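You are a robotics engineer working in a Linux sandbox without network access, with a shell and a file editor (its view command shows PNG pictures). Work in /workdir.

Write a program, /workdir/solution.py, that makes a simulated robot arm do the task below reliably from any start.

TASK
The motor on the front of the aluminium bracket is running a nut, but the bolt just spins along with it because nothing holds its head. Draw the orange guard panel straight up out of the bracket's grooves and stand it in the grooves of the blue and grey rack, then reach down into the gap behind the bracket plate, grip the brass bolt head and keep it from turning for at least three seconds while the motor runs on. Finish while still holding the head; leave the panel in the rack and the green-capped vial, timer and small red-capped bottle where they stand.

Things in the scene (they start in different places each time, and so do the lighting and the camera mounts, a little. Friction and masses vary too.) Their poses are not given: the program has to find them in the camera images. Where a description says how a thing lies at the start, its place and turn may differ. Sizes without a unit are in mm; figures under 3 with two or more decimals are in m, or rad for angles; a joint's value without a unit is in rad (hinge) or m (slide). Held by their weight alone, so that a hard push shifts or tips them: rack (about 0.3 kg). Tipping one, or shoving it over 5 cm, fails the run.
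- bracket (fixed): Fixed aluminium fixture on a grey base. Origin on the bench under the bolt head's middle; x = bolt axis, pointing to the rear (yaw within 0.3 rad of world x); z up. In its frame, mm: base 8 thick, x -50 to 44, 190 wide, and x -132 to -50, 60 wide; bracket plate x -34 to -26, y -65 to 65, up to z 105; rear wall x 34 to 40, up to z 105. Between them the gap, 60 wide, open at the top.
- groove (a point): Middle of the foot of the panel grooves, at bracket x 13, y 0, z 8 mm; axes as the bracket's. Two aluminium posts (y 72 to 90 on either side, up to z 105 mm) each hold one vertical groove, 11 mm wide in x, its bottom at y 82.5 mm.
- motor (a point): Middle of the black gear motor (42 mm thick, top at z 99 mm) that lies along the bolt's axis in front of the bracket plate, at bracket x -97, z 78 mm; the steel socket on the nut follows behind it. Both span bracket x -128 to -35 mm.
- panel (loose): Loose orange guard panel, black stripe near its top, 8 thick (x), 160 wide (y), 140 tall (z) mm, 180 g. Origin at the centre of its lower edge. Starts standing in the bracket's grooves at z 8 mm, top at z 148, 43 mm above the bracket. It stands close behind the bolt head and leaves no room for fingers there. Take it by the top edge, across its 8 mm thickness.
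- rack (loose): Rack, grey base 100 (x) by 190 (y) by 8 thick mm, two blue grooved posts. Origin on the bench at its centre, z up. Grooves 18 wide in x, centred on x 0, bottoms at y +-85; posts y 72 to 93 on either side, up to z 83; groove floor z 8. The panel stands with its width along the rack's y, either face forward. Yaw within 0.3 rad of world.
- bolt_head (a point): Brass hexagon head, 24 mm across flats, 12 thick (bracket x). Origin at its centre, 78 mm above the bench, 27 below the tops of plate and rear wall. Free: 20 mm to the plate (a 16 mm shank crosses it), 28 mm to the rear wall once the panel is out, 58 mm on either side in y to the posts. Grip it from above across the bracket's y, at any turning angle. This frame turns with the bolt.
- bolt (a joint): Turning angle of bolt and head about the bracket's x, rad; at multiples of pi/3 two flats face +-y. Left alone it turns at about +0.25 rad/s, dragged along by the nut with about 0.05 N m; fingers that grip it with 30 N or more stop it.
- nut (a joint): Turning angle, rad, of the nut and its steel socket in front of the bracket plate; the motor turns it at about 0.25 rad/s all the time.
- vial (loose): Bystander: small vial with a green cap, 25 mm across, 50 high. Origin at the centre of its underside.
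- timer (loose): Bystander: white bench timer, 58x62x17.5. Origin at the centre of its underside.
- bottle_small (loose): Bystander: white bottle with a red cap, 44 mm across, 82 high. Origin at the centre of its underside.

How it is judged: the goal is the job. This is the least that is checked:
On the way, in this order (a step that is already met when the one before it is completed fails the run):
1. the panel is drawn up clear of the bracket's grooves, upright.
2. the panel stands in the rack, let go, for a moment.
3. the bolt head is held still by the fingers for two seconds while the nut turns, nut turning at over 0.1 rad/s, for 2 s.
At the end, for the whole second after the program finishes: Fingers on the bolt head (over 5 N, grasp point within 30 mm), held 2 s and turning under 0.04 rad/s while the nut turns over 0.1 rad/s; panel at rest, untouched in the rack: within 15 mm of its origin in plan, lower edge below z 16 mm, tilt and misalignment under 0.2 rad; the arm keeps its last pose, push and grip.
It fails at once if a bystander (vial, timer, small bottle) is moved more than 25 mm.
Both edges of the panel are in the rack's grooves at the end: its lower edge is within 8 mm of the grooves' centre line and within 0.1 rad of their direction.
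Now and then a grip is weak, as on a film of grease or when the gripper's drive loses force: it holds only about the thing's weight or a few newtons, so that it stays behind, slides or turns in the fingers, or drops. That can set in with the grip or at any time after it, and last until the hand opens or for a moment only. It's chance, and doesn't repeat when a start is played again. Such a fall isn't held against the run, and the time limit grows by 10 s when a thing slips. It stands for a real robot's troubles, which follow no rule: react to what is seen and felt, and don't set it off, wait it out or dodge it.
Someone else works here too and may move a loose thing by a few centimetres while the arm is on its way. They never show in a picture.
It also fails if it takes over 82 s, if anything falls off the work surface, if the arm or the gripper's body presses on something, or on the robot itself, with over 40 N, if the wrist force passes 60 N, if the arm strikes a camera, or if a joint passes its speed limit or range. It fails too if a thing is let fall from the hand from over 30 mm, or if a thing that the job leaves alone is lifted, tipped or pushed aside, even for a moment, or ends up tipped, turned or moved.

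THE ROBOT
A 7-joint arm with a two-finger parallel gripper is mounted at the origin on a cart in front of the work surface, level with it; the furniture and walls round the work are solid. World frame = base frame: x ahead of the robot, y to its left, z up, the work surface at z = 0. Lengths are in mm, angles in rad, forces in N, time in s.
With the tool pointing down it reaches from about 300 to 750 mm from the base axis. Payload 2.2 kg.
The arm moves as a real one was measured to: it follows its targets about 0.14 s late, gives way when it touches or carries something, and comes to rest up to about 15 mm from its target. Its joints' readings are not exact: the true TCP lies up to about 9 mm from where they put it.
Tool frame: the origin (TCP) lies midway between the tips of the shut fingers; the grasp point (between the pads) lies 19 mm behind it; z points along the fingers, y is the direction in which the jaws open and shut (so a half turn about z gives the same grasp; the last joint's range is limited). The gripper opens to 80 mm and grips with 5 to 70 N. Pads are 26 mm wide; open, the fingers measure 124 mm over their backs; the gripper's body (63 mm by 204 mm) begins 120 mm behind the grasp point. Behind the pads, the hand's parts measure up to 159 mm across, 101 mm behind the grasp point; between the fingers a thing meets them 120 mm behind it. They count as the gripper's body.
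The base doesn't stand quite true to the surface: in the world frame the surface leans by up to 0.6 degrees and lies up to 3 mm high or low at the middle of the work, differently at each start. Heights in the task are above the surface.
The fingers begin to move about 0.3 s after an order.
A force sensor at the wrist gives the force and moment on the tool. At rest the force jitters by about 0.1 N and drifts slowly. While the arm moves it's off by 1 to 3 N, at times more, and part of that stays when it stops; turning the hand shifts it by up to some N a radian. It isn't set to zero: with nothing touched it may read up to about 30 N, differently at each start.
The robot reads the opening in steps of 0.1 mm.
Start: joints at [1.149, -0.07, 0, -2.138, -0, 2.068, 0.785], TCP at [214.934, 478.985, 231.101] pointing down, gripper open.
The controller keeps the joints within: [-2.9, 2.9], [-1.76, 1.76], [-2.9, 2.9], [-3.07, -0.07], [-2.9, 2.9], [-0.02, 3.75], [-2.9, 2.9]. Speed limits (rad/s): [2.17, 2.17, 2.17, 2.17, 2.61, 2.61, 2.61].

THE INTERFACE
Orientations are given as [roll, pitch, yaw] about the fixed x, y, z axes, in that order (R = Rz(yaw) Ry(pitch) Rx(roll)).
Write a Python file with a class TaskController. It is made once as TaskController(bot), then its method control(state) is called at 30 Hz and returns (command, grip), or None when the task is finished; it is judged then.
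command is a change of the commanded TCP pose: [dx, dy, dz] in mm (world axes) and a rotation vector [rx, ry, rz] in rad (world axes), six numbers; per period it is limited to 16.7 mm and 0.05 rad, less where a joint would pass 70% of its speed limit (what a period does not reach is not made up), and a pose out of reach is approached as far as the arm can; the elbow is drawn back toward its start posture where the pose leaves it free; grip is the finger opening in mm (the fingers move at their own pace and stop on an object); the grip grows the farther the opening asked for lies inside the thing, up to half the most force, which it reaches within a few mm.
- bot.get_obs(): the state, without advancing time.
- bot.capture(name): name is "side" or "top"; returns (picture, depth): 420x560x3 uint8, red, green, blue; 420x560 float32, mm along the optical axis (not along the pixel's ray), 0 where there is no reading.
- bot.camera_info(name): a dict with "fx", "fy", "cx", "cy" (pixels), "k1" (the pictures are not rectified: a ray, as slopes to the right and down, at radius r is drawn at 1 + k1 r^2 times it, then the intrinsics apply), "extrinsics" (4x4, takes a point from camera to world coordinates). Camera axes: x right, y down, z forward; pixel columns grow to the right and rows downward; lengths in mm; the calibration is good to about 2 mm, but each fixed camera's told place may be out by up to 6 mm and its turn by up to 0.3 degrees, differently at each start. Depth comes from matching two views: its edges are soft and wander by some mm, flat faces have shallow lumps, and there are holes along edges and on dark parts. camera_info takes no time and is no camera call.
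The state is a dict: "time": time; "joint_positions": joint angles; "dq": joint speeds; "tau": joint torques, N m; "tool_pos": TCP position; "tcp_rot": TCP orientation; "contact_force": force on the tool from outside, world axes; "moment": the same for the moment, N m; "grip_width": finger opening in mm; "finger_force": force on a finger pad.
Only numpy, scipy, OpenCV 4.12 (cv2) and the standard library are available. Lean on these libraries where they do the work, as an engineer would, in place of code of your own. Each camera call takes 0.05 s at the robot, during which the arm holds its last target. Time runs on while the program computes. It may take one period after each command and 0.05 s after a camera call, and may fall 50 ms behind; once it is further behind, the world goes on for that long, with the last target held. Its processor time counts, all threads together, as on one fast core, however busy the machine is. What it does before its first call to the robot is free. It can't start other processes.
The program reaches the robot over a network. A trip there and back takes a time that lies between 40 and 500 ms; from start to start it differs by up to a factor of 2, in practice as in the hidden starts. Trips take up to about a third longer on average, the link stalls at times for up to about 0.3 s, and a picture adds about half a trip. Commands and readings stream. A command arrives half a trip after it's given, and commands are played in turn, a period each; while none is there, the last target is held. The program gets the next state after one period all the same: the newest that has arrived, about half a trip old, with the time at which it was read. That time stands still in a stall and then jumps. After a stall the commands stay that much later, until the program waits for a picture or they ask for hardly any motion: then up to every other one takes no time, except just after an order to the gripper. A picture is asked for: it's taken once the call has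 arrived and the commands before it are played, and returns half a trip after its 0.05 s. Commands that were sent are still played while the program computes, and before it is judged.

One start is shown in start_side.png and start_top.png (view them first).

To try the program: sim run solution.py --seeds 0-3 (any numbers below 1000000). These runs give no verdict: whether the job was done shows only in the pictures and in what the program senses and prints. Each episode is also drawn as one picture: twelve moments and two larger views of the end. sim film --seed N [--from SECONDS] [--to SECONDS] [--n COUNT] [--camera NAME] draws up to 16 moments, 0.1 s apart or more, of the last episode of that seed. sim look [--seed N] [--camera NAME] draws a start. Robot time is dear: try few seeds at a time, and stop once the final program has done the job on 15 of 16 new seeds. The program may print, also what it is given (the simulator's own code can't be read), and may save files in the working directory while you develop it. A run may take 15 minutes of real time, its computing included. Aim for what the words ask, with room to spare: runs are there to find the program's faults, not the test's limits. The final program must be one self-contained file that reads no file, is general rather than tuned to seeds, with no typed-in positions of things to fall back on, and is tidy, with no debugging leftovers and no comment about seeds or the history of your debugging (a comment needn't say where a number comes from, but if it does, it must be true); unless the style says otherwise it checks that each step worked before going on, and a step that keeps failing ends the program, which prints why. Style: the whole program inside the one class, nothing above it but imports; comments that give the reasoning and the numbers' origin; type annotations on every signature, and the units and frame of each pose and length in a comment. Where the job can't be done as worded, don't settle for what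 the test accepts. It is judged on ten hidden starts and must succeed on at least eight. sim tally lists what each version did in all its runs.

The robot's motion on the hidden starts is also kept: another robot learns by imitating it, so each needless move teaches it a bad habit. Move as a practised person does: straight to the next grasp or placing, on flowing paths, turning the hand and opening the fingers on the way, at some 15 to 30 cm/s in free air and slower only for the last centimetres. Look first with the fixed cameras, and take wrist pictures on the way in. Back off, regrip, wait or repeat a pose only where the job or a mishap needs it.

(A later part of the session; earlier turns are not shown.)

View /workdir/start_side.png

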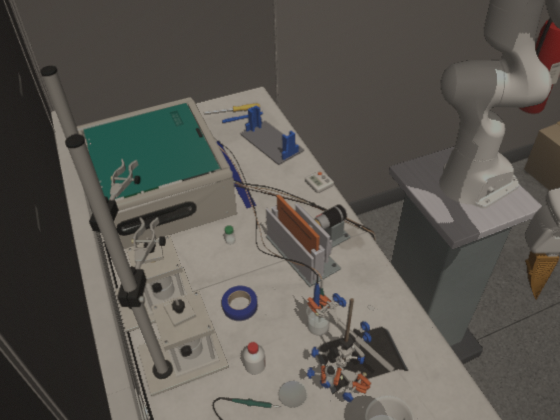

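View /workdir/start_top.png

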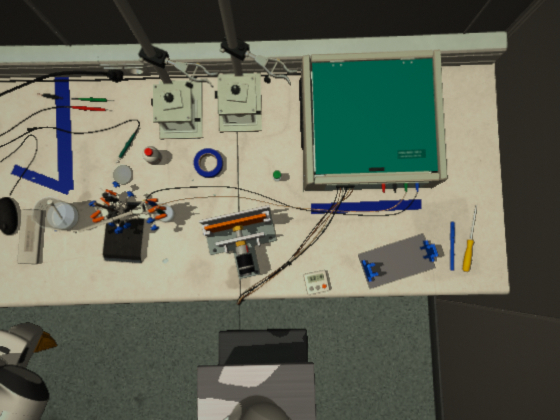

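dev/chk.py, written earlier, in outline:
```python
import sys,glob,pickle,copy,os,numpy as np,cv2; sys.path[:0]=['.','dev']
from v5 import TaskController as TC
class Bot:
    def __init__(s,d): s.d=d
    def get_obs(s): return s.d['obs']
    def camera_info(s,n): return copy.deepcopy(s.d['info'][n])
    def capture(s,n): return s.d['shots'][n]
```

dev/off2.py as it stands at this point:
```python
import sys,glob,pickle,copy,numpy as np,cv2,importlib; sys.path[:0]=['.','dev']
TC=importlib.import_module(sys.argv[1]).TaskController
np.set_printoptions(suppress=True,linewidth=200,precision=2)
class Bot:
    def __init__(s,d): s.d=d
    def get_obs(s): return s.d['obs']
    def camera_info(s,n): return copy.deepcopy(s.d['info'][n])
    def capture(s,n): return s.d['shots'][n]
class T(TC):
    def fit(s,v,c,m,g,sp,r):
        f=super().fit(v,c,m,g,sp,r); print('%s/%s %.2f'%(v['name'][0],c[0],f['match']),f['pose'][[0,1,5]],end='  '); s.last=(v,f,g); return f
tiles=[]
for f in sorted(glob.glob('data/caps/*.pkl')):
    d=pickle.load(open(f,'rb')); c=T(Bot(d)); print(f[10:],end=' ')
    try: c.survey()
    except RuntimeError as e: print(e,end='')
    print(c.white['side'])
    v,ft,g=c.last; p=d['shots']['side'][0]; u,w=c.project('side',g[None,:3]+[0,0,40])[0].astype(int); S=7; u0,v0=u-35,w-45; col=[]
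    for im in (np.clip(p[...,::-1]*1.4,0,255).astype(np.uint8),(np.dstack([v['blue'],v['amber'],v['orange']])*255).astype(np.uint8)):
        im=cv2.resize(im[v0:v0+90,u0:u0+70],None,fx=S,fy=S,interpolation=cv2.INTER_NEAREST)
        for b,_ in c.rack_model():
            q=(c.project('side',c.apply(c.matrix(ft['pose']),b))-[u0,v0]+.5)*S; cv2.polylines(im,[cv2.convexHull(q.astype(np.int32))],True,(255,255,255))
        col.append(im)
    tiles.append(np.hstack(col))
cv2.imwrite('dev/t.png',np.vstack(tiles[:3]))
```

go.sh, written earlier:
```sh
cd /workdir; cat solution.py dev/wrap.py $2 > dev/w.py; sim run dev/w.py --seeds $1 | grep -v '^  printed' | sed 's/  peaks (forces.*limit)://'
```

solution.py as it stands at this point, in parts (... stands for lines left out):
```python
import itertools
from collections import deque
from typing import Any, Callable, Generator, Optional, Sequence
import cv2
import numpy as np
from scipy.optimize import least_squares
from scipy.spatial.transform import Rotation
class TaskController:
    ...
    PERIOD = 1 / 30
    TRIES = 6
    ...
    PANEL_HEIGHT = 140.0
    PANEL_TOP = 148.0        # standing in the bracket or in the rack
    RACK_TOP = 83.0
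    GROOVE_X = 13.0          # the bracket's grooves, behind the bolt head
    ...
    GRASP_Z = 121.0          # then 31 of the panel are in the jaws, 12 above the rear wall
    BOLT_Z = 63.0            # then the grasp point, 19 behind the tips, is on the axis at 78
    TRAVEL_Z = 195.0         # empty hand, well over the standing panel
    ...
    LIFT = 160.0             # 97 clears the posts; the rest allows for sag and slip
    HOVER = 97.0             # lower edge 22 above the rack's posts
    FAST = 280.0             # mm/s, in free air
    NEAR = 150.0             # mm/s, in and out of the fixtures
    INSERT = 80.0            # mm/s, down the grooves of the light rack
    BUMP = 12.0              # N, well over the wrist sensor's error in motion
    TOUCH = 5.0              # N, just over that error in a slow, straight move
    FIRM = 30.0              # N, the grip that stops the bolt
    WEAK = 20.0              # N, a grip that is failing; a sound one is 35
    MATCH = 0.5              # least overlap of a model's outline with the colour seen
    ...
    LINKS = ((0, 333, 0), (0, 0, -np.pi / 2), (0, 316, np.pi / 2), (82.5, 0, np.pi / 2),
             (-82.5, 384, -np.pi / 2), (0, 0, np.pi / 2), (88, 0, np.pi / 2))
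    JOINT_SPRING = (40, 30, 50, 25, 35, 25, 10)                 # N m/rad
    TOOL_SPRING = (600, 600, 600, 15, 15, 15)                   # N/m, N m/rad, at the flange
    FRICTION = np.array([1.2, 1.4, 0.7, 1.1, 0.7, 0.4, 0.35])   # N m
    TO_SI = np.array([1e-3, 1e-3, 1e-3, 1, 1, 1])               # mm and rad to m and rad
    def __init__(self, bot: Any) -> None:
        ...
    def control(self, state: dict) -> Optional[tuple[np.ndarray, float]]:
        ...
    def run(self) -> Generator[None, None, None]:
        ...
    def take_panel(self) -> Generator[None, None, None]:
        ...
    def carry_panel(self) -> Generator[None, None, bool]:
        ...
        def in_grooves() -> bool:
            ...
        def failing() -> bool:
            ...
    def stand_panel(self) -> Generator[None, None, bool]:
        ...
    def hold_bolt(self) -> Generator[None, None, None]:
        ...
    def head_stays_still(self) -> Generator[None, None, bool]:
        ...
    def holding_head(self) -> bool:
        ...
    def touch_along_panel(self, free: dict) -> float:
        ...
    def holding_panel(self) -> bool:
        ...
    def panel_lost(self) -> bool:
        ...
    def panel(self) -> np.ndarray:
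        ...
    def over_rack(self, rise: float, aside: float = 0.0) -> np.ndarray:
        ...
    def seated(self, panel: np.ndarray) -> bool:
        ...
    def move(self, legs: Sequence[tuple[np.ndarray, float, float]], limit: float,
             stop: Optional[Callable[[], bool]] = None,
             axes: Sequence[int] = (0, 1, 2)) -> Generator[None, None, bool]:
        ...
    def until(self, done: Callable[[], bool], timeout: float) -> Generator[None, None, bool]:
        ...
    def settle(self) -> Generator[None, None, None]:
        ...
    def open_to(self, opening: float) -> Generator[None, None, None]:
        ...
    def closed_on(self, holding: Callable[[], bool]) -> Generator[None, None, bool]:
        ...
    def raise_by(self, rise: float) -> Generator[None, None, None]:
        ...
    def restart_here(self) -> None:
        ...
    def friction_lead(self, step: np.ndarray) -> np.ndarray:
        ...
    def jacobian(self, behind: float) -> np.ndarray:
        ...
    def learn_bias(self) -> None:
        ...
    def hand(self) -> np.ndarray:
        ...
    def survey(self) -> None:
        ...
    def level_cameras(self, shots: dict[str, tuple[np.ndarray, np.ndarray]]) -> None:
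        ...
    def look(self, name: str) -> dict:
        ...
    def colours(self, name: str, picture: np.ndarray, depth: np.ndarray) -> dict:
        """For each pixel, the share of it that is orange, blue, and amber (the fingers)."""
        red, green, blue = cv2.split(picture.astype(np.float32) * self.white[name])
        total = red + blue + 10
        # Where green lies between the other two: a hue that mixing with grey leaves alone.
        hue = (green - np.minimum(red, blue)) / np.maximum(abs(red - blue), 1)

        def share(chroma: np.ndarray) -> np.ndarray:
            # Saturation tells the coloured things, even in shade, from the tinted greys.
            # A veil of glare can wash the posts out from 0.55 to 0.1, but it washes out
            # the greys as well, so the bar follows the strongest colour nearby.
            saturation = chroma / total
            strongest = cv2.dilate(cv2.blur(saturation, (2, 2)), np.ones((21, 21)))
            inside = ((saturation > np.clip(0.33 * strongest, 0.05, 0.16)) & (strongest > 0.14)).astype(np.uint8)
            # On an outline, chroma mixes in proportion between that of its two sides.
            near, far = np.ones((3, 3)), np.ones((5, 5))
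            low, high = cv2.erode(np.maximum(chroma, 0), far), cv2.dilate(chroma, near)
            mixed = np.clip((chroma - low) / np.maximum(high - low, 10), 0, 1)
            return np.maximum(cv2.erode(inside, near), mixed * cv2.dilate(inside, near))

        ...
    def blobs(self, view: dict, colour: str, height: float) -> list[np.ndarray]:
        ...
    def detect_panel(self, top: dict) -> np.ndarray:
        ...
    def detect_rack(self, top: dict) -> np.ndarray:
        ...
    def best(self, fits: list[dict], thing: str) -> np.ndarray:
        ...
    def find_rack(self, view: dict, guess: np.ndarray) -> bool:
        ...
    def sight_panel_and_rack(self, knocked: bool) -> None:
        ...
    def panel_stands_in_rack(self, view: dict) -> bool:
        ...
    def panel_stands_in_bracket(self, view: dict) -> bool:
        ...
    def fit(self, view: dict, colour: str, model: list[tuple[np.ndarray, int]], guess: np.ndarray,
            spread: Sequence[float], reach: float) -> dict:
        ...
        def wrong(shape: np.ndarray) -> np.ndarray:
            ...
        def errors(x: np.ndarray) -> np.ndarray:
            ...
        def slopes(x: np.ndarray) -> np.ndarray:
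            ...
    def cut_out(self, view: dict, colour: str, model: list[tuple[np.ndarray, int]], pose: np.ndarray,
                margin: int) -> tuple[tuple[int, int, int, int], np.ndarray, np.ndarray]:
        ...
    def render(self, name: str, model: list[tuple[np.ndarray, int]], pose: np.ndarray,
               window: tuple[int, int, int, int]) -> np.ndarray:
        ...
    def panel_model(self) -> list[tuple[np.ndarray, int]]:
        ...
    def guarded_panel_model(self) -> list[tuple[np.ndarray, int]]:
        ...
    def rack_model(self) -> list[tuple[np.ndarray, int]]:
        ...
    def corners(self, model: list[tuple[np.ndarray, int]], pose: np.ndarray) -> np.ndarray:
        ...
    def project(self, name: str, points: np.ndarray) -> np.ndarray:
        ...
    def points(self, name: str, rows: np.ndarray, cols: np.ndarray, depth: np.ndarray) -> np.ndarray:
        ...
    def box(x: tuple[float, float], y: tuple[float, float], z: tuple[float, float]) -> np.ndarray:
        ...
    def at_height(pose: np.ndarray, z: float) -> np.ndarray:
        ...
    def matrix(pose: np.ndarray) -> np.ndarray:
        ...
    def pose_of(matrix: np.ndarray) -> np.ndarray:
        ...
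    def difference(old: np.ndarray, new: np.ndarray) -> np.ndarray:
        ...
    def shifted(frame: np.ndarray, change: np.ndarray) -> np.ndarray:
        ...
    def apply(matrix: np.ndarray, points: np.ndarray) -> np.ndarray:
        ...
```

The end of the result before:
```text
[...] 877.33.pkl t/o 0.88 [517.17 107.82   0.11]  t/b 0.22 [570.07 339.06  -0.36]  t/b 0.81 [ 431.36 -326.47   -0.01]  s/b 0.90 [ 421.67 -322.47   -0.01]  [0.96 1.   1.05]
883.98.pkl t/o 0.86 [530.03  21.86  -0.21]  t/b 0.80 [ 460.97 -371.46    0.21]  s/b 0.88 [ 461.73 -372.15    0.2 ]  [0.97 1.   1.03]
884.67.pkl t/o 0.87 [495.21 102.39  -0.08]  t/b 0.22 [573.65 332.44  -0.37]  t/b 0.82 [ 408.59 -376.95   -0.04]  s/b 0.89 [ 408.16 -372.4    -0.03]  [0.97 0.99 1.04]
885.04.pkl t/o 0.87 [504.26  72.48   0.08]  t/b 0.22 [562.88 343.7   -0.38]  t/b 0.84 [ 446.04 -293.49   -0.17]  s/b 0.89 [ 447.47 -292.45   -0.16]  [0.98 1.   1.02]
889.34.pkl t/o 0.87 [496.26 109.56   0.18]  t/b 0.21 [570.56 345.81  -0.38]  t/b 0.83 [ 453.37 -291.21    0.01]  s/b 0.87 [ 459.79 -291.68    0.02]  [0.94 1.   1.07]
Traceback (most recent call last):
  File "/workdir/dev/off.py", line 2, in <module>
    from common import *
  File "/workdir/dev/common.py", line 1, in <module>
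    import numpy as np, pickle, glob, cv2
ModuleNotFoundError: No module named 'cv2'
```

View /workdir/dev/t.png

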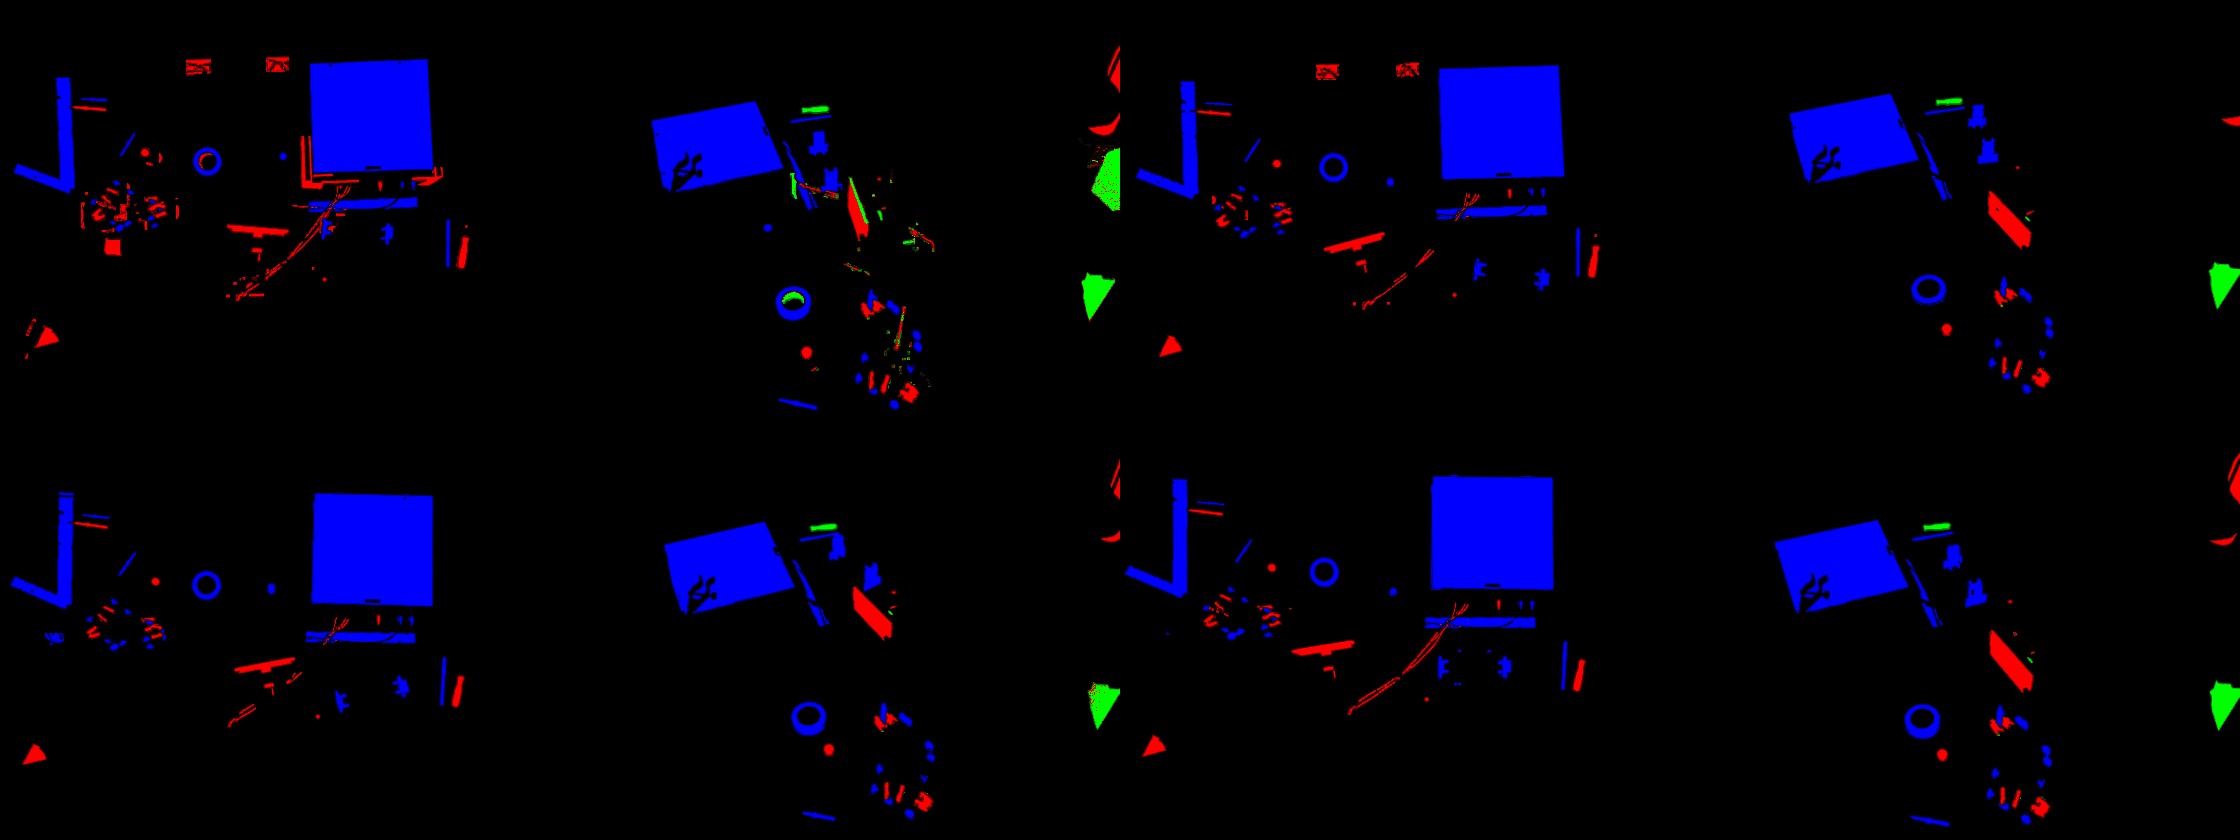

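```bash
cd /workdir; sed 's/(strongest > 0.14)/(strongest > 0.10)/; s/0.33 \* strongest, 0.05/0.33 * strongest, 0.04/' solution.py > dev/g10.py; cat > dev/haze2.py <<'E'
import sys,glob,pickle,os,time,numpy as np,cv2; sys.path[:0]=['.','dev']
import v5,solution,g10
from chk import scenes
np.set_printoptions(suppress=True,linewidth=220,precision=1)
rng=np.random.default_rng(0)
def mk(M,cams,white):
    c=M.TaskController.__new__(M.TaskController); c.cameras=cams; c.white=white; return c
for k,cams,white,shots in scenes():
    c=mk(solution,cams,white); r0=c.detect_rack(c.colours(*shots[0][1:])); c.find_rack(c.colours(*shots[1][1:]),r0); ref=c.rack; out=k.ljust(8)
    for M in(solution,g10):
        out+=' ||'
        for veil in(0,30,60):
            c=mk(M,cams,white); t,n,p,D=shots[1]; q=np.clip(p*(1-veil/250)+veil/white[n]+rng.normal(0,.6,p.shape)*(veil>0),0,255).round().astype(np.uint8)
            f=c.fit(c.colours(n,q,D),'blue',c.rack_model(),r0,[50,50,0,0,0,.1],70); out+=' %.2f %5.1f '%(f['match'],np.linalg.norm((f['pose']-ref)[:2]))
    print(out)
E
python3 dev/haze2.py; sed 's/solution/g10/g' dev/haze.py > dev/haze3.py; python3 dev/haze3.py
```

```text
849.71   || 0.86   0.0  0.82   1.8  0.82   1.8  || 0.86   0.0  0.86   0.1  0.82   1.7 
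859.78   || 0.90   0.0  0.89   0.1  0.89   0.1  || 0.90   0.0  0.90   0.0  0.89   0.0 
864.03   || 0.90   0.0  0.81   0.1  0.66   0.7  || 0.90   0.0  0.83   0.2  0.69   0.3 
865.67   || 0.88   0.0  0.87   0.0  0.87   0.2  || 0.88   0.0  0.87   0.0  0.87   0.1 
868.03   || 0.89   0.0  0.89   0.2  0.88   0.0  || 0.89   0.0  0.88   0.0  0.88   0.1 
875.79   || 0.90   0.0  0.90   0.0  0.90   0.1  || 0.90   0.0  0.90   0.1  0.90   0.1 
877.29   || 0.90   0.0  0.90   0.0  0.89   0.2  || 0.90   0.0  0.90   0.1  0.90   0.1 
877.33   || 0.90   0.0  0.90   0.1  0.89   0.2  || 0.90   0.0  0.89   0.1  0.89   0.2 
883.98   || 0.88   0.0  0.88   0.1  0.88   0.1  || 0.88   0.0  0.88   0.1  0.87   0.1 
884.67   || 0.89   0.0  0.89   0.1  0.89   0.1  || 0.89   0.0  0.89   0.1  0.89   0.1 
885.04   || 0.89   0.0  0.88   0.1  0.88   0.1  || 0.89   0.0  0.89   0.0  0.88   0.0 
889.34   || 0.87   0.0  0.64   4.4  0.20  27.6  || 0.87   0.3  0.80   0.1  0.72   1.2 
511_114  || 0.90   0.0  0.90   0.0  0.89   0.0  || 0.90   0.0  0.89   0.0  0.90   0.1 
524_56   || 0.89   0.0  0.88   0.1  0.88   0.1  || 0.89   0.0  0.88   0.1  0.89   0.1 
502_110  || 0.89   0.0  0.89   0.1  0.89   0.1  || 0.89   0.0  0.89   0.0  0.89   0.1 
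530_38   || 0.89   0.0  0.89   0.0  0.88   0.0  || 0.89   0.0  0.89   0.1  0.88   0.0 
529_37   || 0.89   0.0  0.89   0.0  0.88   0.1  || 0.89   0.0  0.89   0.1  0.88   0.0 
520_19   || 0.89   0.0  0.89   0.0  0.89   0.0  || 0.89   0.0  0.89   0.0  0.89   0.0 
540_99   || 0.89   0.0  0.89   0.0  0.89   0.1  || 0.89   0.0  0.89   0.0  0.88   0.0 
537_40   || 0.90   0.0  0.89   0.1  0.88   0.6  || 0.90   0.0  0.89   0.1  0.89   0.1 
522_89   || 0.87   0.0  0.86   0.3  0.87   0.4  || 0.88   0.3  0.86   0.4  0.86   0.3 
514_-13  || 0.88   0.0  0.88   0.1  0.88   0.0  || 0.88   0.0  0.88   0.0  0.88   0.1 
538_99   || 0.90   0.0  0.89   0.0  0.88   0.5  || 0.90   0.0  0.89   0.0  0.89   0.1 
510_86   || 0.90   0.0  0.89   0.1  0.89   0.1  || 0.90   0.0  0.89   0.1  0.89   0.1 
531_87   || 0.89   0.0  0.89   0.2  0.89   0.1  || 0.89   0.0  0.89   0.1  0.89   0.1 
532_86   || 0.89   0.0  0.89   0.0  0.88   0.0  || 0.89   0.0  0.89   0.0  0.89   0.0 
511_58   || 0.90   0.0  0.90   0.1  0.90   0.1  || 0.90   0.0  0.90   0.0  0.90   0.1 
528_79   || 0.89   0.0  0.87   0.6  0.87   0.6  || 0.89   0.0  0.88   0.1  0.87   0.5 
519_48   || 0.90   0.0  0.90   0.1  0.90   0.1  || 0.90   0.0  0.90   0.1  0.90   0.1 
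526_112  || 0.88   0.0  0.88   0.1  0.88   0.1  || 0.88   0.0  0.88   0.1  0.88   0.1 
511_114  | 0.90 0.93 [0. 0.]      | 0.90 0.93 [-0. -0.]    | 0.89 0.93 [-0. -0.]    | 0.89 0.93 [-0. -0.]   
524_56   | 0.86 0.90 [0. 0.]      | 0.87 0.90 [0.  0.1]    | 0.87 0.89 [-0. -0.]    | 0.86 0.89 [-0.1 -0.1] 
502_110  | 0.87 0.92 [0. 0.]      | 0.87 0.92 [0. 0.]      | 0.86 0.91 [-0.1 -0.1]  | 0.86 0.91 [-0.1 -0.1] 
530_38   | 0.89 0.95 [0. 0.]      | 0.89 0.95 [0. 0.]      | 0.89 0.95 [ 0.  -0.1]  | 0.89 0.96 [ 0.  -0.1] 
529_37   | 0.89 0.95 [0. 0.]      | 0.89 0.95 [0. 0.]      | 0.89 0.95 [-0.  -0.1]  | 0.89 0.95 [ 0.  -0.1] 
520_19   | 0.88 0.94 [0. 0.]      | 0.88 0.94 [-0. -0.]    | 0.87 0.93 [ 0.1 -0.1]  | 0.87 0.94 [ 0.  -0.2] 
540_99   | 0.89 0.90 [0. 0.]      | 0.89 0.90 [0. 0.]      | 0.89 0.90 [-0.1  0.1]  | 0.89 0.90 [0.1 0.1]   
537_40   | 0.89 0.94 [0. 0.]      | 0.90 0.94 [-0.3 -0.9]  | 0.89 0.94 [-0. -0.]    | 0.87 0.83 [-1.4  2.8] 
522_89   | 0.86 0.94 [0. 0.]      | 0.88 0.94 [-0.3 -1.2]  | 0.86 0.94 [-0.   0.1]  | 0.86 0.94 [0.1 0.1]   
514_-13  | 0.87 0.96 [0. 0.]      | 0.88 0.96 [-0.  0.]    | 0.87 0.96 [-0.  0.]    | 0.87 0.96 [-0.  0.]   
538_99   | 0.90 0.95 [0. 0.]      | 0.88 0.95 [-0.  0.]    | 0.88 0.94 [0.  0.1]    | 0.35 0.93 [-1.4 -0.5] 
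510_86   | 0.89 0.95 [0. 0.]      | 0.89 0.95 [0. 0.]      | 0.88 0.95 [0. 0.]      | 0.88 0.95 [0.1 0.2]   
531_87   | 0.87 0.88 [0. 0.]      | 0.87 0.88 [-0.1 -0.2]  | 0.86 0.87 [0.1 0. ]    | 0.86 0.88 [0.  0.1]   
532_86   | 0.89 0.95 [0. 0.]      | 0.89 0.95 [0. 0.]      | 0.89 0.95 [ 0.  -0.2]  | 0.89 0.96 [ 0.1 -0.2] 
511_58   | 0.90 0.92 [0. 0.]      | 0.90 0.92 [0. 0.]      | 0.90 0.92 [-0. -0.]    | 0.90 0.92 [-0.1  0. ] 
528_79   | 0.86 0.92 [0. 0.]      | 0.87 0.92 [-0.2 -0.6]  | 0.84 0.92 [0.4 0.5]    | 0.84 0.92 [0.3 0.4]   
519_48   | 0.90 0.93 [0. 0.]      | 0.90 0.93 [0. 0.]      | 0.89 0.94 [-0. -0.]    | 0.89 0.94 [-0.  0.]   
526_112  | 0.89 0.95 [0. 0.]      | 0.89 0.95 [0. 0.]      | 0.89 0.95 [-0.  -0.1]  | 0.88 0.95 [ 0.  -0.1] 
0.007060609200000023
```

```bash
cd /workdir; python3 - <<'E'
s=open('solution.py').read()
a=s.index("        def share(chroma"); b=s.index("            near, far = np.ones")
new='''        # Least saturation that a coloured thing reaches somewhere; the top view shows lit faces.
        faintest = 0.1 if name == "side" else 0.2

        def share(chroma: np.ndarray) -> np.ndarray:
            # Saturation tells the coloured things, even in shade, from the tinted greys.
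            # A veil of glare can wash the posts out from 0.55 to 0.1, but it washes out
            # the greys as well, so the bar follows the strongest colour nearby.
            saturation = chroma / total
            strongest = cv2.dilate(cv2.blur(saturation, (2, 2)), np.ones((21, 21)))
            bar = np.clip(strongest / 3, 0.04, 0.16)
            inside = ((saturation > bar) & (strongest > faintest)).astype(np.uint8)
            # On an outline, chroma mixes in proportion between that of its two sides.
'''
s=s[:a].rstrip('\n')+'\n'+new+s[b:]
open('solution.py','w').write(s)
E
sed -n '/def colours/,/def blobs/p' solution.py; python3 dev/off2.py solution | cut -c1-200; cd dev; cp off.py /tmp/off.py; cd ..; python3 -c "
import sys; sys.path.insert(0,'dev'); exec(open('dev/off.py').read())"; bash dev/go.sh 214,215,324,310
```

```text
    def colours(self, name: str, picture: np.ndarray, depth: np.ndarray) -> dict:
        """For each pixel, the share of it that is orange, blue, and amber (the fingers)."""
        red, green, blue = cv2.split(picture.astype(np.float32) * self.white[name])
        total = red + blue + 10
        # Where green lies between the other two: a hue that mixing with grey leaves alone.
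        hue = (green - np.minimum(red, blue)) / np.maximum(abs(red - blue), 1)
        # Least saturation that a coloured thing reaches somewhere; the top view shows lit faces.
        faintest = 0.1 if name == "side" else 0.2

        def share(chroma: np.ndarray) -> np.ndarray:
            # Saturation tells the coloured things, even in shade, from the tinted greys.
            # A veil of glare can wash the posts out from 0.55 to 0.1, but it washes out
            # the greys as well, so the bar follows the strongest colour nearby.
            saturation = chroma / total
            strongest = cv2.dilate(cv2.blur(saturation, (2, 2)), np.ones((21, 21)))
            bar = np.clip(strongest / 3, 0.04, 0.16)
            inside = ((saturation > bar) & (strongest > faintest)).astype(np.uint8)
            # On an outline, chroma mixes in proportion between that of its two sides.
            near, far = np.ones((3, 3)), np.ones((5, 5))
            low, high = cv2.erode(np.maximum(chroma, 0), far), cv2.dilate(chroma, near)
            mixed = np.clip((chroma - low) / np.maximum(high - low, 10), 0, 1)
            return np.maximum(cv2.erode(inside, near), mixed * cv2.dilate(inside, near))

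        # The panel's hue is about 0.35, the fingers' 0.6. From above, glare can turn the
        # panel's edge amber too, but there the fingers are hidden under the hand.
        amber = (hue > 0.49) & (name == "side")
        warm = share(red - blue)
        return {"name": name, "depth": depth, "orange": warm * ~amber, "amber": warm * amber,
                "blue": share(blue - red)}

    def blobs(self, view: dict, colour: str, height: float) -> list[np.ndarray]:
849.71.pkl t/o 0.84 [511.13 -18.29  -0.12]  t/b 0.81 [ 504.86 -288.95   -0.12]  s/b 0.86 [ 493.72 -294.28   -0.11]  [1. 1. 1.]
859.78.pkl t/o 0.87 [535.08  88.79   0.09]  t/b 0.20 [562.44 339.02  -0.37]  t/b 0.79 [ 460.54 -311.98    0.27]  s/b 0.90 [ 466.87 -309.4     0.27]  [0.96 0.97 1.07]
864.03.pkl t/o 0.86 [489.99  57.14   0.24]  t/b 0.21 [564.03 341.    -0.38]  t/b 0.79 [ 399.39 -355.22   -0.18]  s/b 0.90 [ 406.01 -351.39   -0.17]  [0.97 0.99 1.04]
865.67.pkl t/o 0.86 [482.88 -51.78   0.22]  t/b 0.79 [ 416.32 -345.4     0.27]  s/b 0.88 [ 416.21 -348.23    0.27]  [0.95 0.99 1.06]
868.03.pkl t/o 0.90 [528.7   57.35   0.18]  t/b 0.81 [ 474.39 -345.17    0.21]  s/b 0.89 [ 475.67 -339.01    0.21]  [0.94 0.99 1.08]
875.79.pkl t/o 0.89 [509.08  94.27   0.08]  t/b 0.20 [564.46 336.06  -0.36]  t/b 0.81 [ 432.45 -323.51   -0.25]  s/b 0.90 [ 434.21 -315.25   -0.24]  [0.97 1.   1.04]
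877.29.pkl t/o 0.89 [527.07  80.11   0.25]  t/b 0.21 [572.94 345.73  -0.37]  t/b 0.77 [ 444.13 -266.61    0.05]  s/b 0.90 [ 438.38 -268.19    0.06]  [0.95 0.99 1.06]
877.33.pkl t/o 0.88 [517.17 107.82   0.11]  t/b 0.22 [570.07 339.06  -0.36]  t/b 0.81 [ 431.36 -326.47   -0.01]  s/b 0.90 [ 421.67 -322.47   -0.01]  [0.96 1.   1.05]
883.98.pkl t/o 0.86 [530.03  21.86  -0.21]  t/b 0.80 [ 460.97 -371.46    0.21]  s/b 0.88 [ 461.66 -372.19    0.2 ]  [0.97 1.   1.03]
884.67.pkl t/o 0.87 [495.21 102.39  -0.08]  t/b 0.22 [573.65 332.44  -0.37]  t/b 0.82 [ 408.59 -376.95   -0.04]  s/b 0.89 [ 408.16 -372.4    -0.03]  [0.97 0.99 1.04]
885.04.pkl t/o 0.87 [504.26  72.48   0.08]  t/b 0.22 [562.88 343.7   -0.38]  t/b 0.84 [ 446.04 -293.49   -0.17]  s/b 0.89 [ 447.57 -292.42   -0.16]  [0.98 1.   1.02]
889.34.pkl t/o 0.87 [496.26 109.56   0.18]  t/b 0.21 [570.56 345.81  -0.38]  t/b 0.83 [ 453.36 -291.21    0.01]  s/b 0.86 [ 459.66 -291.5     0.02]  [0.94 1.   1.07]
511_114  t/o 0.89  t/b 0.23  t/b 0.82  s/b 0.90  t/b 0.82  t/b 0.76  t/o 0.79  | end True bracket at start True later [False, False] [511.09 114.53]
524_56   t/o 0.84  t/b 0.22  t/b 0.80  s/b 0.89  t/b 0.80  t/b 0.77  t/o 0.87  | end True bracket at start True later [False, False] [523.85  56.91]
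502_110  t/o 0.81  t/b 0.20  t/b 0.84  s/b 0.89  t/b 0.84  t/b 0.80  t/o 0.89  | end True bracket at start True later [False, False, False, False] [502.49 111.58]
530_38   t/o 0.88  t/b 0.18  t/b 0.73  s/b 0.89  t/b 0.73  t/b 0.69  t/o 0.79  | end True bracket at start True later [False, False] [529.63  38.23]
529_37   t/o 0.88  t/b 0.18  t/b 0.73  s/b 0.89  t/b 0.74  t/b 0.68  t/o 0.80  | end True bracket at start True later [False, False] [529.71  37.82]
520_19   t/o 0.86  t/b 0.81  s/b 0.89  t/b 0.81  t/b 0.78  t/o 0.80  | end True bracket at start True later [False, False, False, False, False, False] [520.17  19.37]
540_99   t/o 0.85  t/b 0.20  t/b 0.78  s/b 0.89  t/b 0.78  t/b 0.77  t/o 0.84  | end True bracket at start True later [False, False] [540.26  99.62]
537_40   t/o 0.83  t/b 0.20  t/b 0.78  s/b 0.89  t/b 0.78  t/b 0.73  t/o 0.80  | end True bracket at start True later [False, False] [537.29  40.64]
522_89   t/o 0.83  t/b 0.20  t/b 0.81  s/b 0.88  t/b 0.81  t/b 0.77  t/o 0.85  | end True bracket at start True later [False, False] [522.51  89.99]
514_-13  t/o 0.86  t/b 0.84  s/b 0.88  t/b 0.84  t/b 0.78  t/o 0.86  | end True bracket at start True later [False, False] [514.56 -13.53]
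538_99   t/o 0.87  t/b 0.21  t/b 0.81  s/b 0.90  t/b 0.81  t/b 0.76  t/o 0.86  | end True bracket at start True later [False, False] [538.81  99.39]
510_86   t/o 0.86  t/b 0.20  t/b 0.80  s/b 0.90  t/b 0.80  t/b 0.76  t/o 0.84  | end True bracket at start True later [False, False, False, False] [510.72  87.23]
531_87   t/o 0.89  t/b 0.20  t/b 0.80  s/b 0.89  t/b 0.80  t/b 0.75  t/o 0.86  | end True bracket at start True later [False, False] [531.09  87.62]
532_86   t/o 0.88  t/b 0.81  s/b 0.89  t/b 0.81  t/b 0.76  t/o 0.82  | end True bracket at start True later [False, False] [532.44  86.94]
511_58   t/o 0.88  t/b 0.79  s/b 0.90  t/b 0.80  t/b 0.73  t/o 0.85  | end True bracket at start True later [False, False] [511.44  58.02]
528_79   t/o 0.88  t/b 0.20  t/b 0.82  s/b 0.89  t/b 0.82  t/b 0.78  t/o 0.89  | end True bracket at start True later [False, False] [528.16  79.72]
519_48   t/o 0.88  t/b 0.20  t/b 0.82  s/b 0.90  t/b 0.82  t/b 0.77  t/o 0.83  | end True bracket at start True later [False, False, False, False] [519.25  48.59]
526_112  t/o 0.88  t/b 0.80  s/b 0.88  t/b 0.80  t/b 0.76  t/o 0.80  | end True bracket at start True later [False, False, False, False, False] [526.75 112.65]
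seed 214: ran (22.48 s, 0.05 s of it while the program computed)
 {'wrist_N': 6.5, 'joint_speed': 0.5}; upsets: ['rack was moved 24 mm at 7.8 s']
    4.3 closed True pulled [ 0.6 -0.8 -2.4  6.6  6.4  2.5] w 6.1
    8.4 side rack d [ 14.6 -18.6   0.    0.    0.    8.1] m 0.88
    8.4 sight d [ 1.2 -0.5  0.  -0.3  1.3  1. ] in rack [-14.5  13.2 100.2  -2.2   9.2  -9.8] c-200.3 m0.91 c-200.4 m0.92
    9.4 sight d [-0.5  0.   0.   0.1  0.6 -0.6] in rack [ 0.3 -2.7 98.3 -2.2  1.9  2.1] c-194.6 m0.91 c-194.6 m0.91
    11.5 sight d [ 0.9  0.2 -0.   1.   0.3 -0.3] in rack [ 1.3 -0.5  7.8  2.1 -0.2  1.9] c-125.8 m0.92 c-125.9 m0.92
    16.8 closed True pulled [  3.1  -4.8  -4.4   3.2   1.4 -11.1] w 21.7
    21.1 top panel [0.9 0.6 0.  0.  4.1 7.4] m 0.83
    Done: the panel stands in the rack and the bolt head is held still.
    log 493_59 w 21.7 ff 35.0
seed 215: ran (21.86 s, 0.18 s of it while the program computed)
 {'wrist_N': 8.88, 'joint_speed': 0.59}; upsets: ['rack was moved 25 mm at 7.4 s']
    4.2 closed True pulled [-2.9 -1.3 -3.  16.5  5.7  2.6] w 6.2
    8.0 side rack d [-24.4   2.3   0.    0.    0.   15.9] m 0.88
    8.0 sight d [ 7.9  1.  -0.1  0.3  0.8  0.1] in rack [ 32.9  -2.5 100.4  -1.7   8.8 -15.9] c-403.1 m0.95 c-403.4 m0.95
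    9.2 sight d [ 0.4 -1.2  0.   0.3  1.5  0.2] in rack [  2.2   0.6 102.3   5.8  -5.7   6.5] c-460.5 m0.94 c-460.7 m0.95
    11.3 sight d [-0.3 -0.3  0.   2.   1.8  0.3] in rack [-0.5 -1.8  8.1  1.4  2.7 -2. ] c-303.4 m0.93 c-303.5 m0.93
    16.2 closed True pulled [ 1.7 -7.  -2.8 -0.7  4.  -7. ] w 22.3
    20.4 top panel [-0.6 -0.4  0.   0.  -2.3 10. ] m 0.82
    Done: the panel stands in the rack and the bolt head is held still.
    log 499_109 w 22.3 ff 35.0
seed 324: ran (21.17 s)
 {'wrist_N': 7.42, 'joint_speed': 0.53}
    4.7 closed True pulled [ 1.2 -1.3 -4.4  4.7  9.2  2.1] w 6.4
    8.2 sight d [ 2.1  0.4 -0.   0.2  3.3 -1.2] in rack [ 4.3 -0.2 98.  -0.9  7.8 -9.6] c-202.2 m0.91 c-202.6 m0.91
    10.4 sight d [-0.6  0.5 -0.   0.2  1.3  0.1] in rack [ 0.2 -0.1  8.6  0.7 -2.1  2.5] c-149.3 m0.92 c-149.5 m0.92
    15.5 closed True pulled [ -1.6  -5.5  -2.8   0.8   2.6 -14.9] w 22.3
    19.8 top panel [-1.6 -0.5  0.   0.   4.3  8.4] m 0.88
    Done: the panel stands in the rack and the bolt head is held still.
    log 505_-20 w 22.3 ff 35.0
seed 310: ran (21.3 s, 0.11 s of it while the program computed)
 {'wrist_N': 4.98, 'joint_speed': 0.57}
    4.2 closed True pulled [ 3.5  0.2 -3.5 -3.4  4.6  1.3] w 6.1
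    8.3 sight d [-2.   0.9 -0.   0.1  0.2 -1.4] in rack [ -1.6   1.  101.2  -0.3   8.1  -0.9] c-369.0 m0.93 c-369.1 m0.93
    10.6 sight d [ 0.1  0.2 -0.   4.4  0.1 -0.6] in rack [ 0.6 -1.   7.   4.8 -0.5  0. ] c-259.2 m0.93 c-259.2 m0.93
    15.7 closed True pulled [ 1.5 -5.9 -4.  -3.6  3.4 -5. ] w 22.4
    19.9 top panel [ 1.  -0.1  0.   0.   4.5 -1.1] m 0.84
    Done: the panel stands in the rack and the bolt head is held still.
    log 512_109 w 22.4 ff 35.0
seed 214 drawn, picture: /workdir/pics/film_74_214.png
seed 215 drawn, picture: /workdir/pics/film_74_215.png
seed 310 drawn, picture: /workdir/pics/film_74_310.png
seed 324 drawn, picture: /workdir/pics/film_74_324.png
4 run
```

```bash
cd /workdir; sim run solution.py --seeds 400-407 | grep -v '^  printed' | sed 's/  peaks (forces.*limit)://'
```

```text
seed 400: ran (20.73 s, 0.17 s of it while the program computed)
 {'wrist_N': 5.08, 'joint_speed': 0.59}
    Done: the panel stands in the rack and the bolt head is held still.
seed 401: ran (25.33 s, 0.35 s of it while the program computed)
 {'wrist_N': 9.4, 'joint_speed': 0.61}; upsets: ['rack was moved 19 mm at 9.5 s']
    The panel missed the rack's grooves; lining it up again.
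    Done: the panel stands in the rack and the bolt head is held still.
seed 402: ran (22.18 s, 0.28 s of it while the program computed)
 {'wrist_N': 7.32, 'joint_speed': 0.57}; upsets: ['rack was moved 20 mm at 7.3 s']
    Done: the panel stands in the rack and the bolt head is held still.
seed 403: ran (22.53 s, 0.12 s of it while the program computed)
 {'wrist_N': 5.67, 'joint_speed': 0.55}; upsets: ['rack was moved 28 mm at 7.8 s']
    Done: the panel stands in the rack and the bolt head is held still.
seed 404: ran (22.92 s, 0.24 s of it while the program computed)
 {'wrist_N': 6.02, 'joint_speed': 0.58}; upsets: ['rack was moved 27 mm at 7.9 s']
    Done: the panel stands in the rack and the bolt head is held still.
seed 405: ran (21.15 s, 0.16 s of it while the program computed)
 {'wrist_N': 5.25, 'joint_speed': 0.61}
    Done: the panel stands in the rack and the bolt head is held still.
seed 406: ran (21.49 s, 0.05 s of it while the program computed)
 {'wrist_N': 6.58, 'joint_speed': 0.53}
    Done: the panel stands in the rack and the bolt head is held still.
seed 407: ran (21.91 s, 0.05 s of it while the program computed)
 {'wrist_N': 4.9, 'joint_speed': 0.6}
    Done: the panel stands in the rack and the bolt head is held still.
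seed 400 drawn, picture: /workdir/pics/film_82_400.png
seed 401 drawn, picture: /workdir/pics/film_82_401.png
seed 402 drawn, picture: /workdir/pics/film_82_402.png
seed 403 drawn, picture: /workdir/pics/film_82_403.png
seed 404 drawn, picture: /workdir/pics/film_82_404.png
seed 405 drawn, picture: /workdir/pics/film_82_405.png
seed 406 drawn, picture: /workdir/pics/film_82_406.png
seed 407 drawn, picture: /workdir/pics/film_82_407.png
8 run
```

```bash
cd /workdir; sim run solution.py --seeds 408-415 | grep -v '^  printed' | sed 's/  peaks (forces.*limit)://'; sim tally | tail -25
```

View /workdir/pics/film_82_401.png

```text
seed 408: ran (22.24 s, 0.11 s of it while the program computed)
 {'wrist_N': 7.04, 'joint_speed': 0.56}; upsets: ['rack was moved 26 mm at 7.3 s']
    Done: the panel stands in the rack and the bolt head is held still.
seed 409: ran (21.46 s)
 {'wrist_N': 5.37, 'joint_speed': 0.53}
    Done: the panel stands in the rack and the bolt head is held still.
seed 410: ran (21.42 s, 0.06 s of it while the program computed)
 {'wrist_N': 6.82, 'joint_speed': 0.58}
    Done: the panel stands in the rack and the bolt head is held still.
seed 411: ran (25.63 s, 0.21 s of it while the program computed)
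 {'wrist_N': 6.53, 'joint_speed': 0.56}; upsets: ['rack was moved 29 mm at 9.0 s']
    The panel missed the rack's grooves; lining it up again.
    Done: the panel stands in the rack and the bolt head is held still.
seed 412: ran (20.97 s, 0.05 s of it while the program computed)
 {'wrist_N': 6.97, 'joint_speed': 0.55}
    Done: the panel stands in the rack and the bolt head is held still.
seed 413: ran (23.22 s, 0.1 s of it while the program computed)
 {'wrist_N': 8.59, 'joint_speed': 0.57}; upsets: ['rack was moved 29 mm at 8.3 s']
    Done: the panel stands in the rack and the bolt head is held still.
seed 414: ran (21.77 s)
 {'wrist_N': 5.6, 'joint_speed': 0.55}
    Done: the panel stands in the rack and the bolt head is held still.
seed 415: ran (22.0 s)
 {'wrist_N': 4.76, 'joint_speed': 0.53}
    Done: the panel stands in the rack and the bolt head is held still.
seed 408 drawn, picture: /workdir/pics/film_90_408.png
seed 409 drawn, picture: /workdir/pics/film_90_409.png
seed 410 drawn, picture: /workdir/pics/film_90_410.png
seed 411 drawn, picture: /workdir/pics/film_90_411.png
seed 412 drawn, picture: /workdir/pics/film_90_412.png
seed 413 drawn, picture: /workdir/pics/film_90_413.png
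seed 414 drawn, picture: /workdir/pics/film_90_414.png
seed 415 drawn, picture: /workdir/pics/film_90_415.png
8 run
versions 1-2: 8 runs
version 3, dev/w.py: 3 runs, on seeds 0-2; peak wrist force 13 N, highest fall 0 mm, largest shift of a thing to be left alone 0 mm
version 4, dev/w.py: 4 runs, on seeds 3-6; peak wrist force 27 N, highest fall 0 mm, largest shift of a thing to be left alone 0 mm
version 5, dev/w.py: 4 runs, on seeds 3-6; peak wrist force 7 N, highest fall 0 mm, largest shift of a thing to be left alone 0 mm
version 6, dev/w.py: 3 runs, on seeds 3-5; peak wrist force 8 N, highest fall 9 mm, largest shift of a thing to be left alone 0 mm
version 7, dev/w.py: 2 runs, on seeds 4-5; peak wrist force 18 N, highest fall 22 mm, largest shift of a thing to be left alone 0 mm
version 8, dev/w.py: 8 runs, on seeds 10-17; peak wrist force 8 N, highest fall 0 mm, largest shift of a thing to be left alone 0 mm
version 9, solution.py: 8 runs, on seeds 100-107; peak wrist force 9 N, highest fall 0 mm, largest shift of a thing to be left alone 0 mm
version 10, dev/w.py: 2 runs, on seeds 104-105; peak wrist force 7 N, highest fall 0 mm, largest shift of a thing to be left alone 0 mm
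version 11, solution.py: 16 runs, on seeds 200-215; peak wrist force 9 N, highest fall 0 mm, largest shift of a thing to be left alone 0 mm
version 12, dev/cap2.py: 12 runs, on seeds 214-215,306,310,320,324-325,333,335,341,348,351; peak wrist force 0 N, highest fall 0 mm, largest shift of a thing to be left alone 0 mm
version 13, dev/w.py: 4 runs, on seeds 214-215,310,324; peak wrist force 9 N, highest fall 0 mm, largest shift of a thing to be left alone 0 mm
version 14, solution.py as it stands: 16 runs, on seeds 400-415; peak wrist force 9 N, highest fall 0 mm, largest shift of a thing to be left alone 0 mm
```

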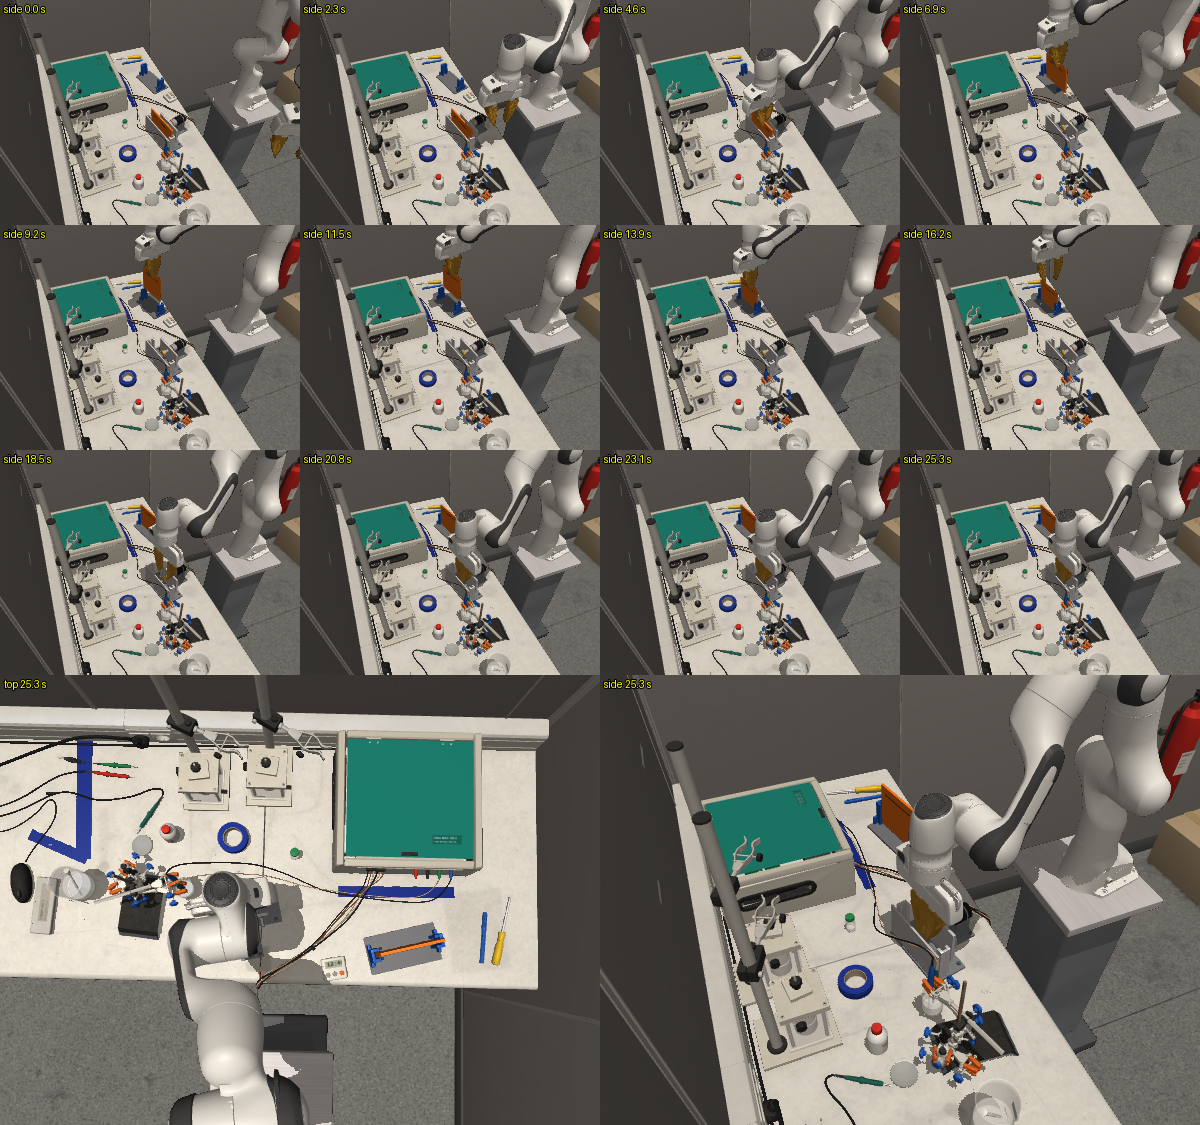

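```bash
cd /workdir; python3 - <<'E'
import cv2,numpy as np,glob
T=[]
for f in sorted(glob.glob('pics/film_82_4*.png')+glob.glob('pics/film_90_4*.png')):
    im=cv2.imread(f); t=np.hstack([im[820:1010,150:520],im[770:990,830:1030][:190]]).copy(); cv2.putText(t,f[-7:-4],(2,14),0,.5,(0,0,255),2); T.append(t)
T+= [T[0]*0]*2
cv2.imwrite('dev/t.png',np.vstack([np.hstack(T[i:i+3]) for i in range(0,18,3)]))
E
awk 'length>115' solution.py | wc -l; grep -n 'seed\|open(' solution.py
```

View /workdir/dev/t.png

```text
0
```

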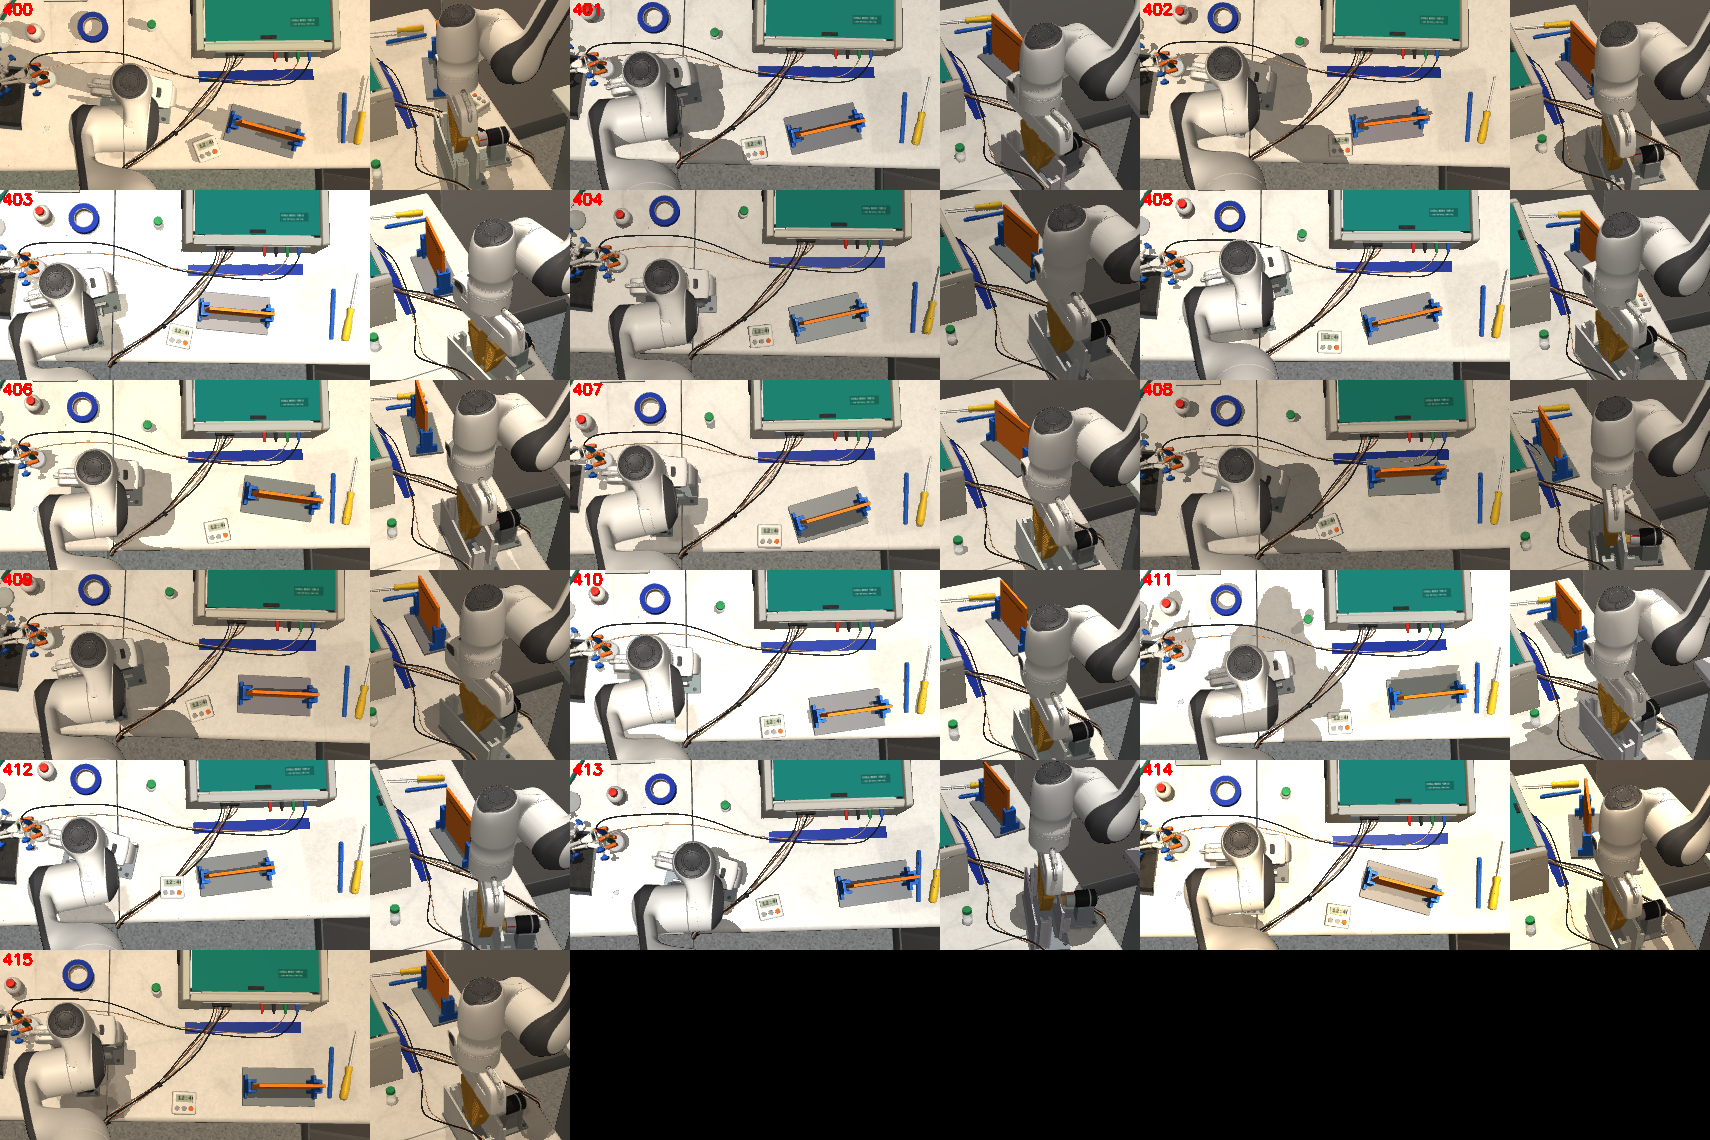

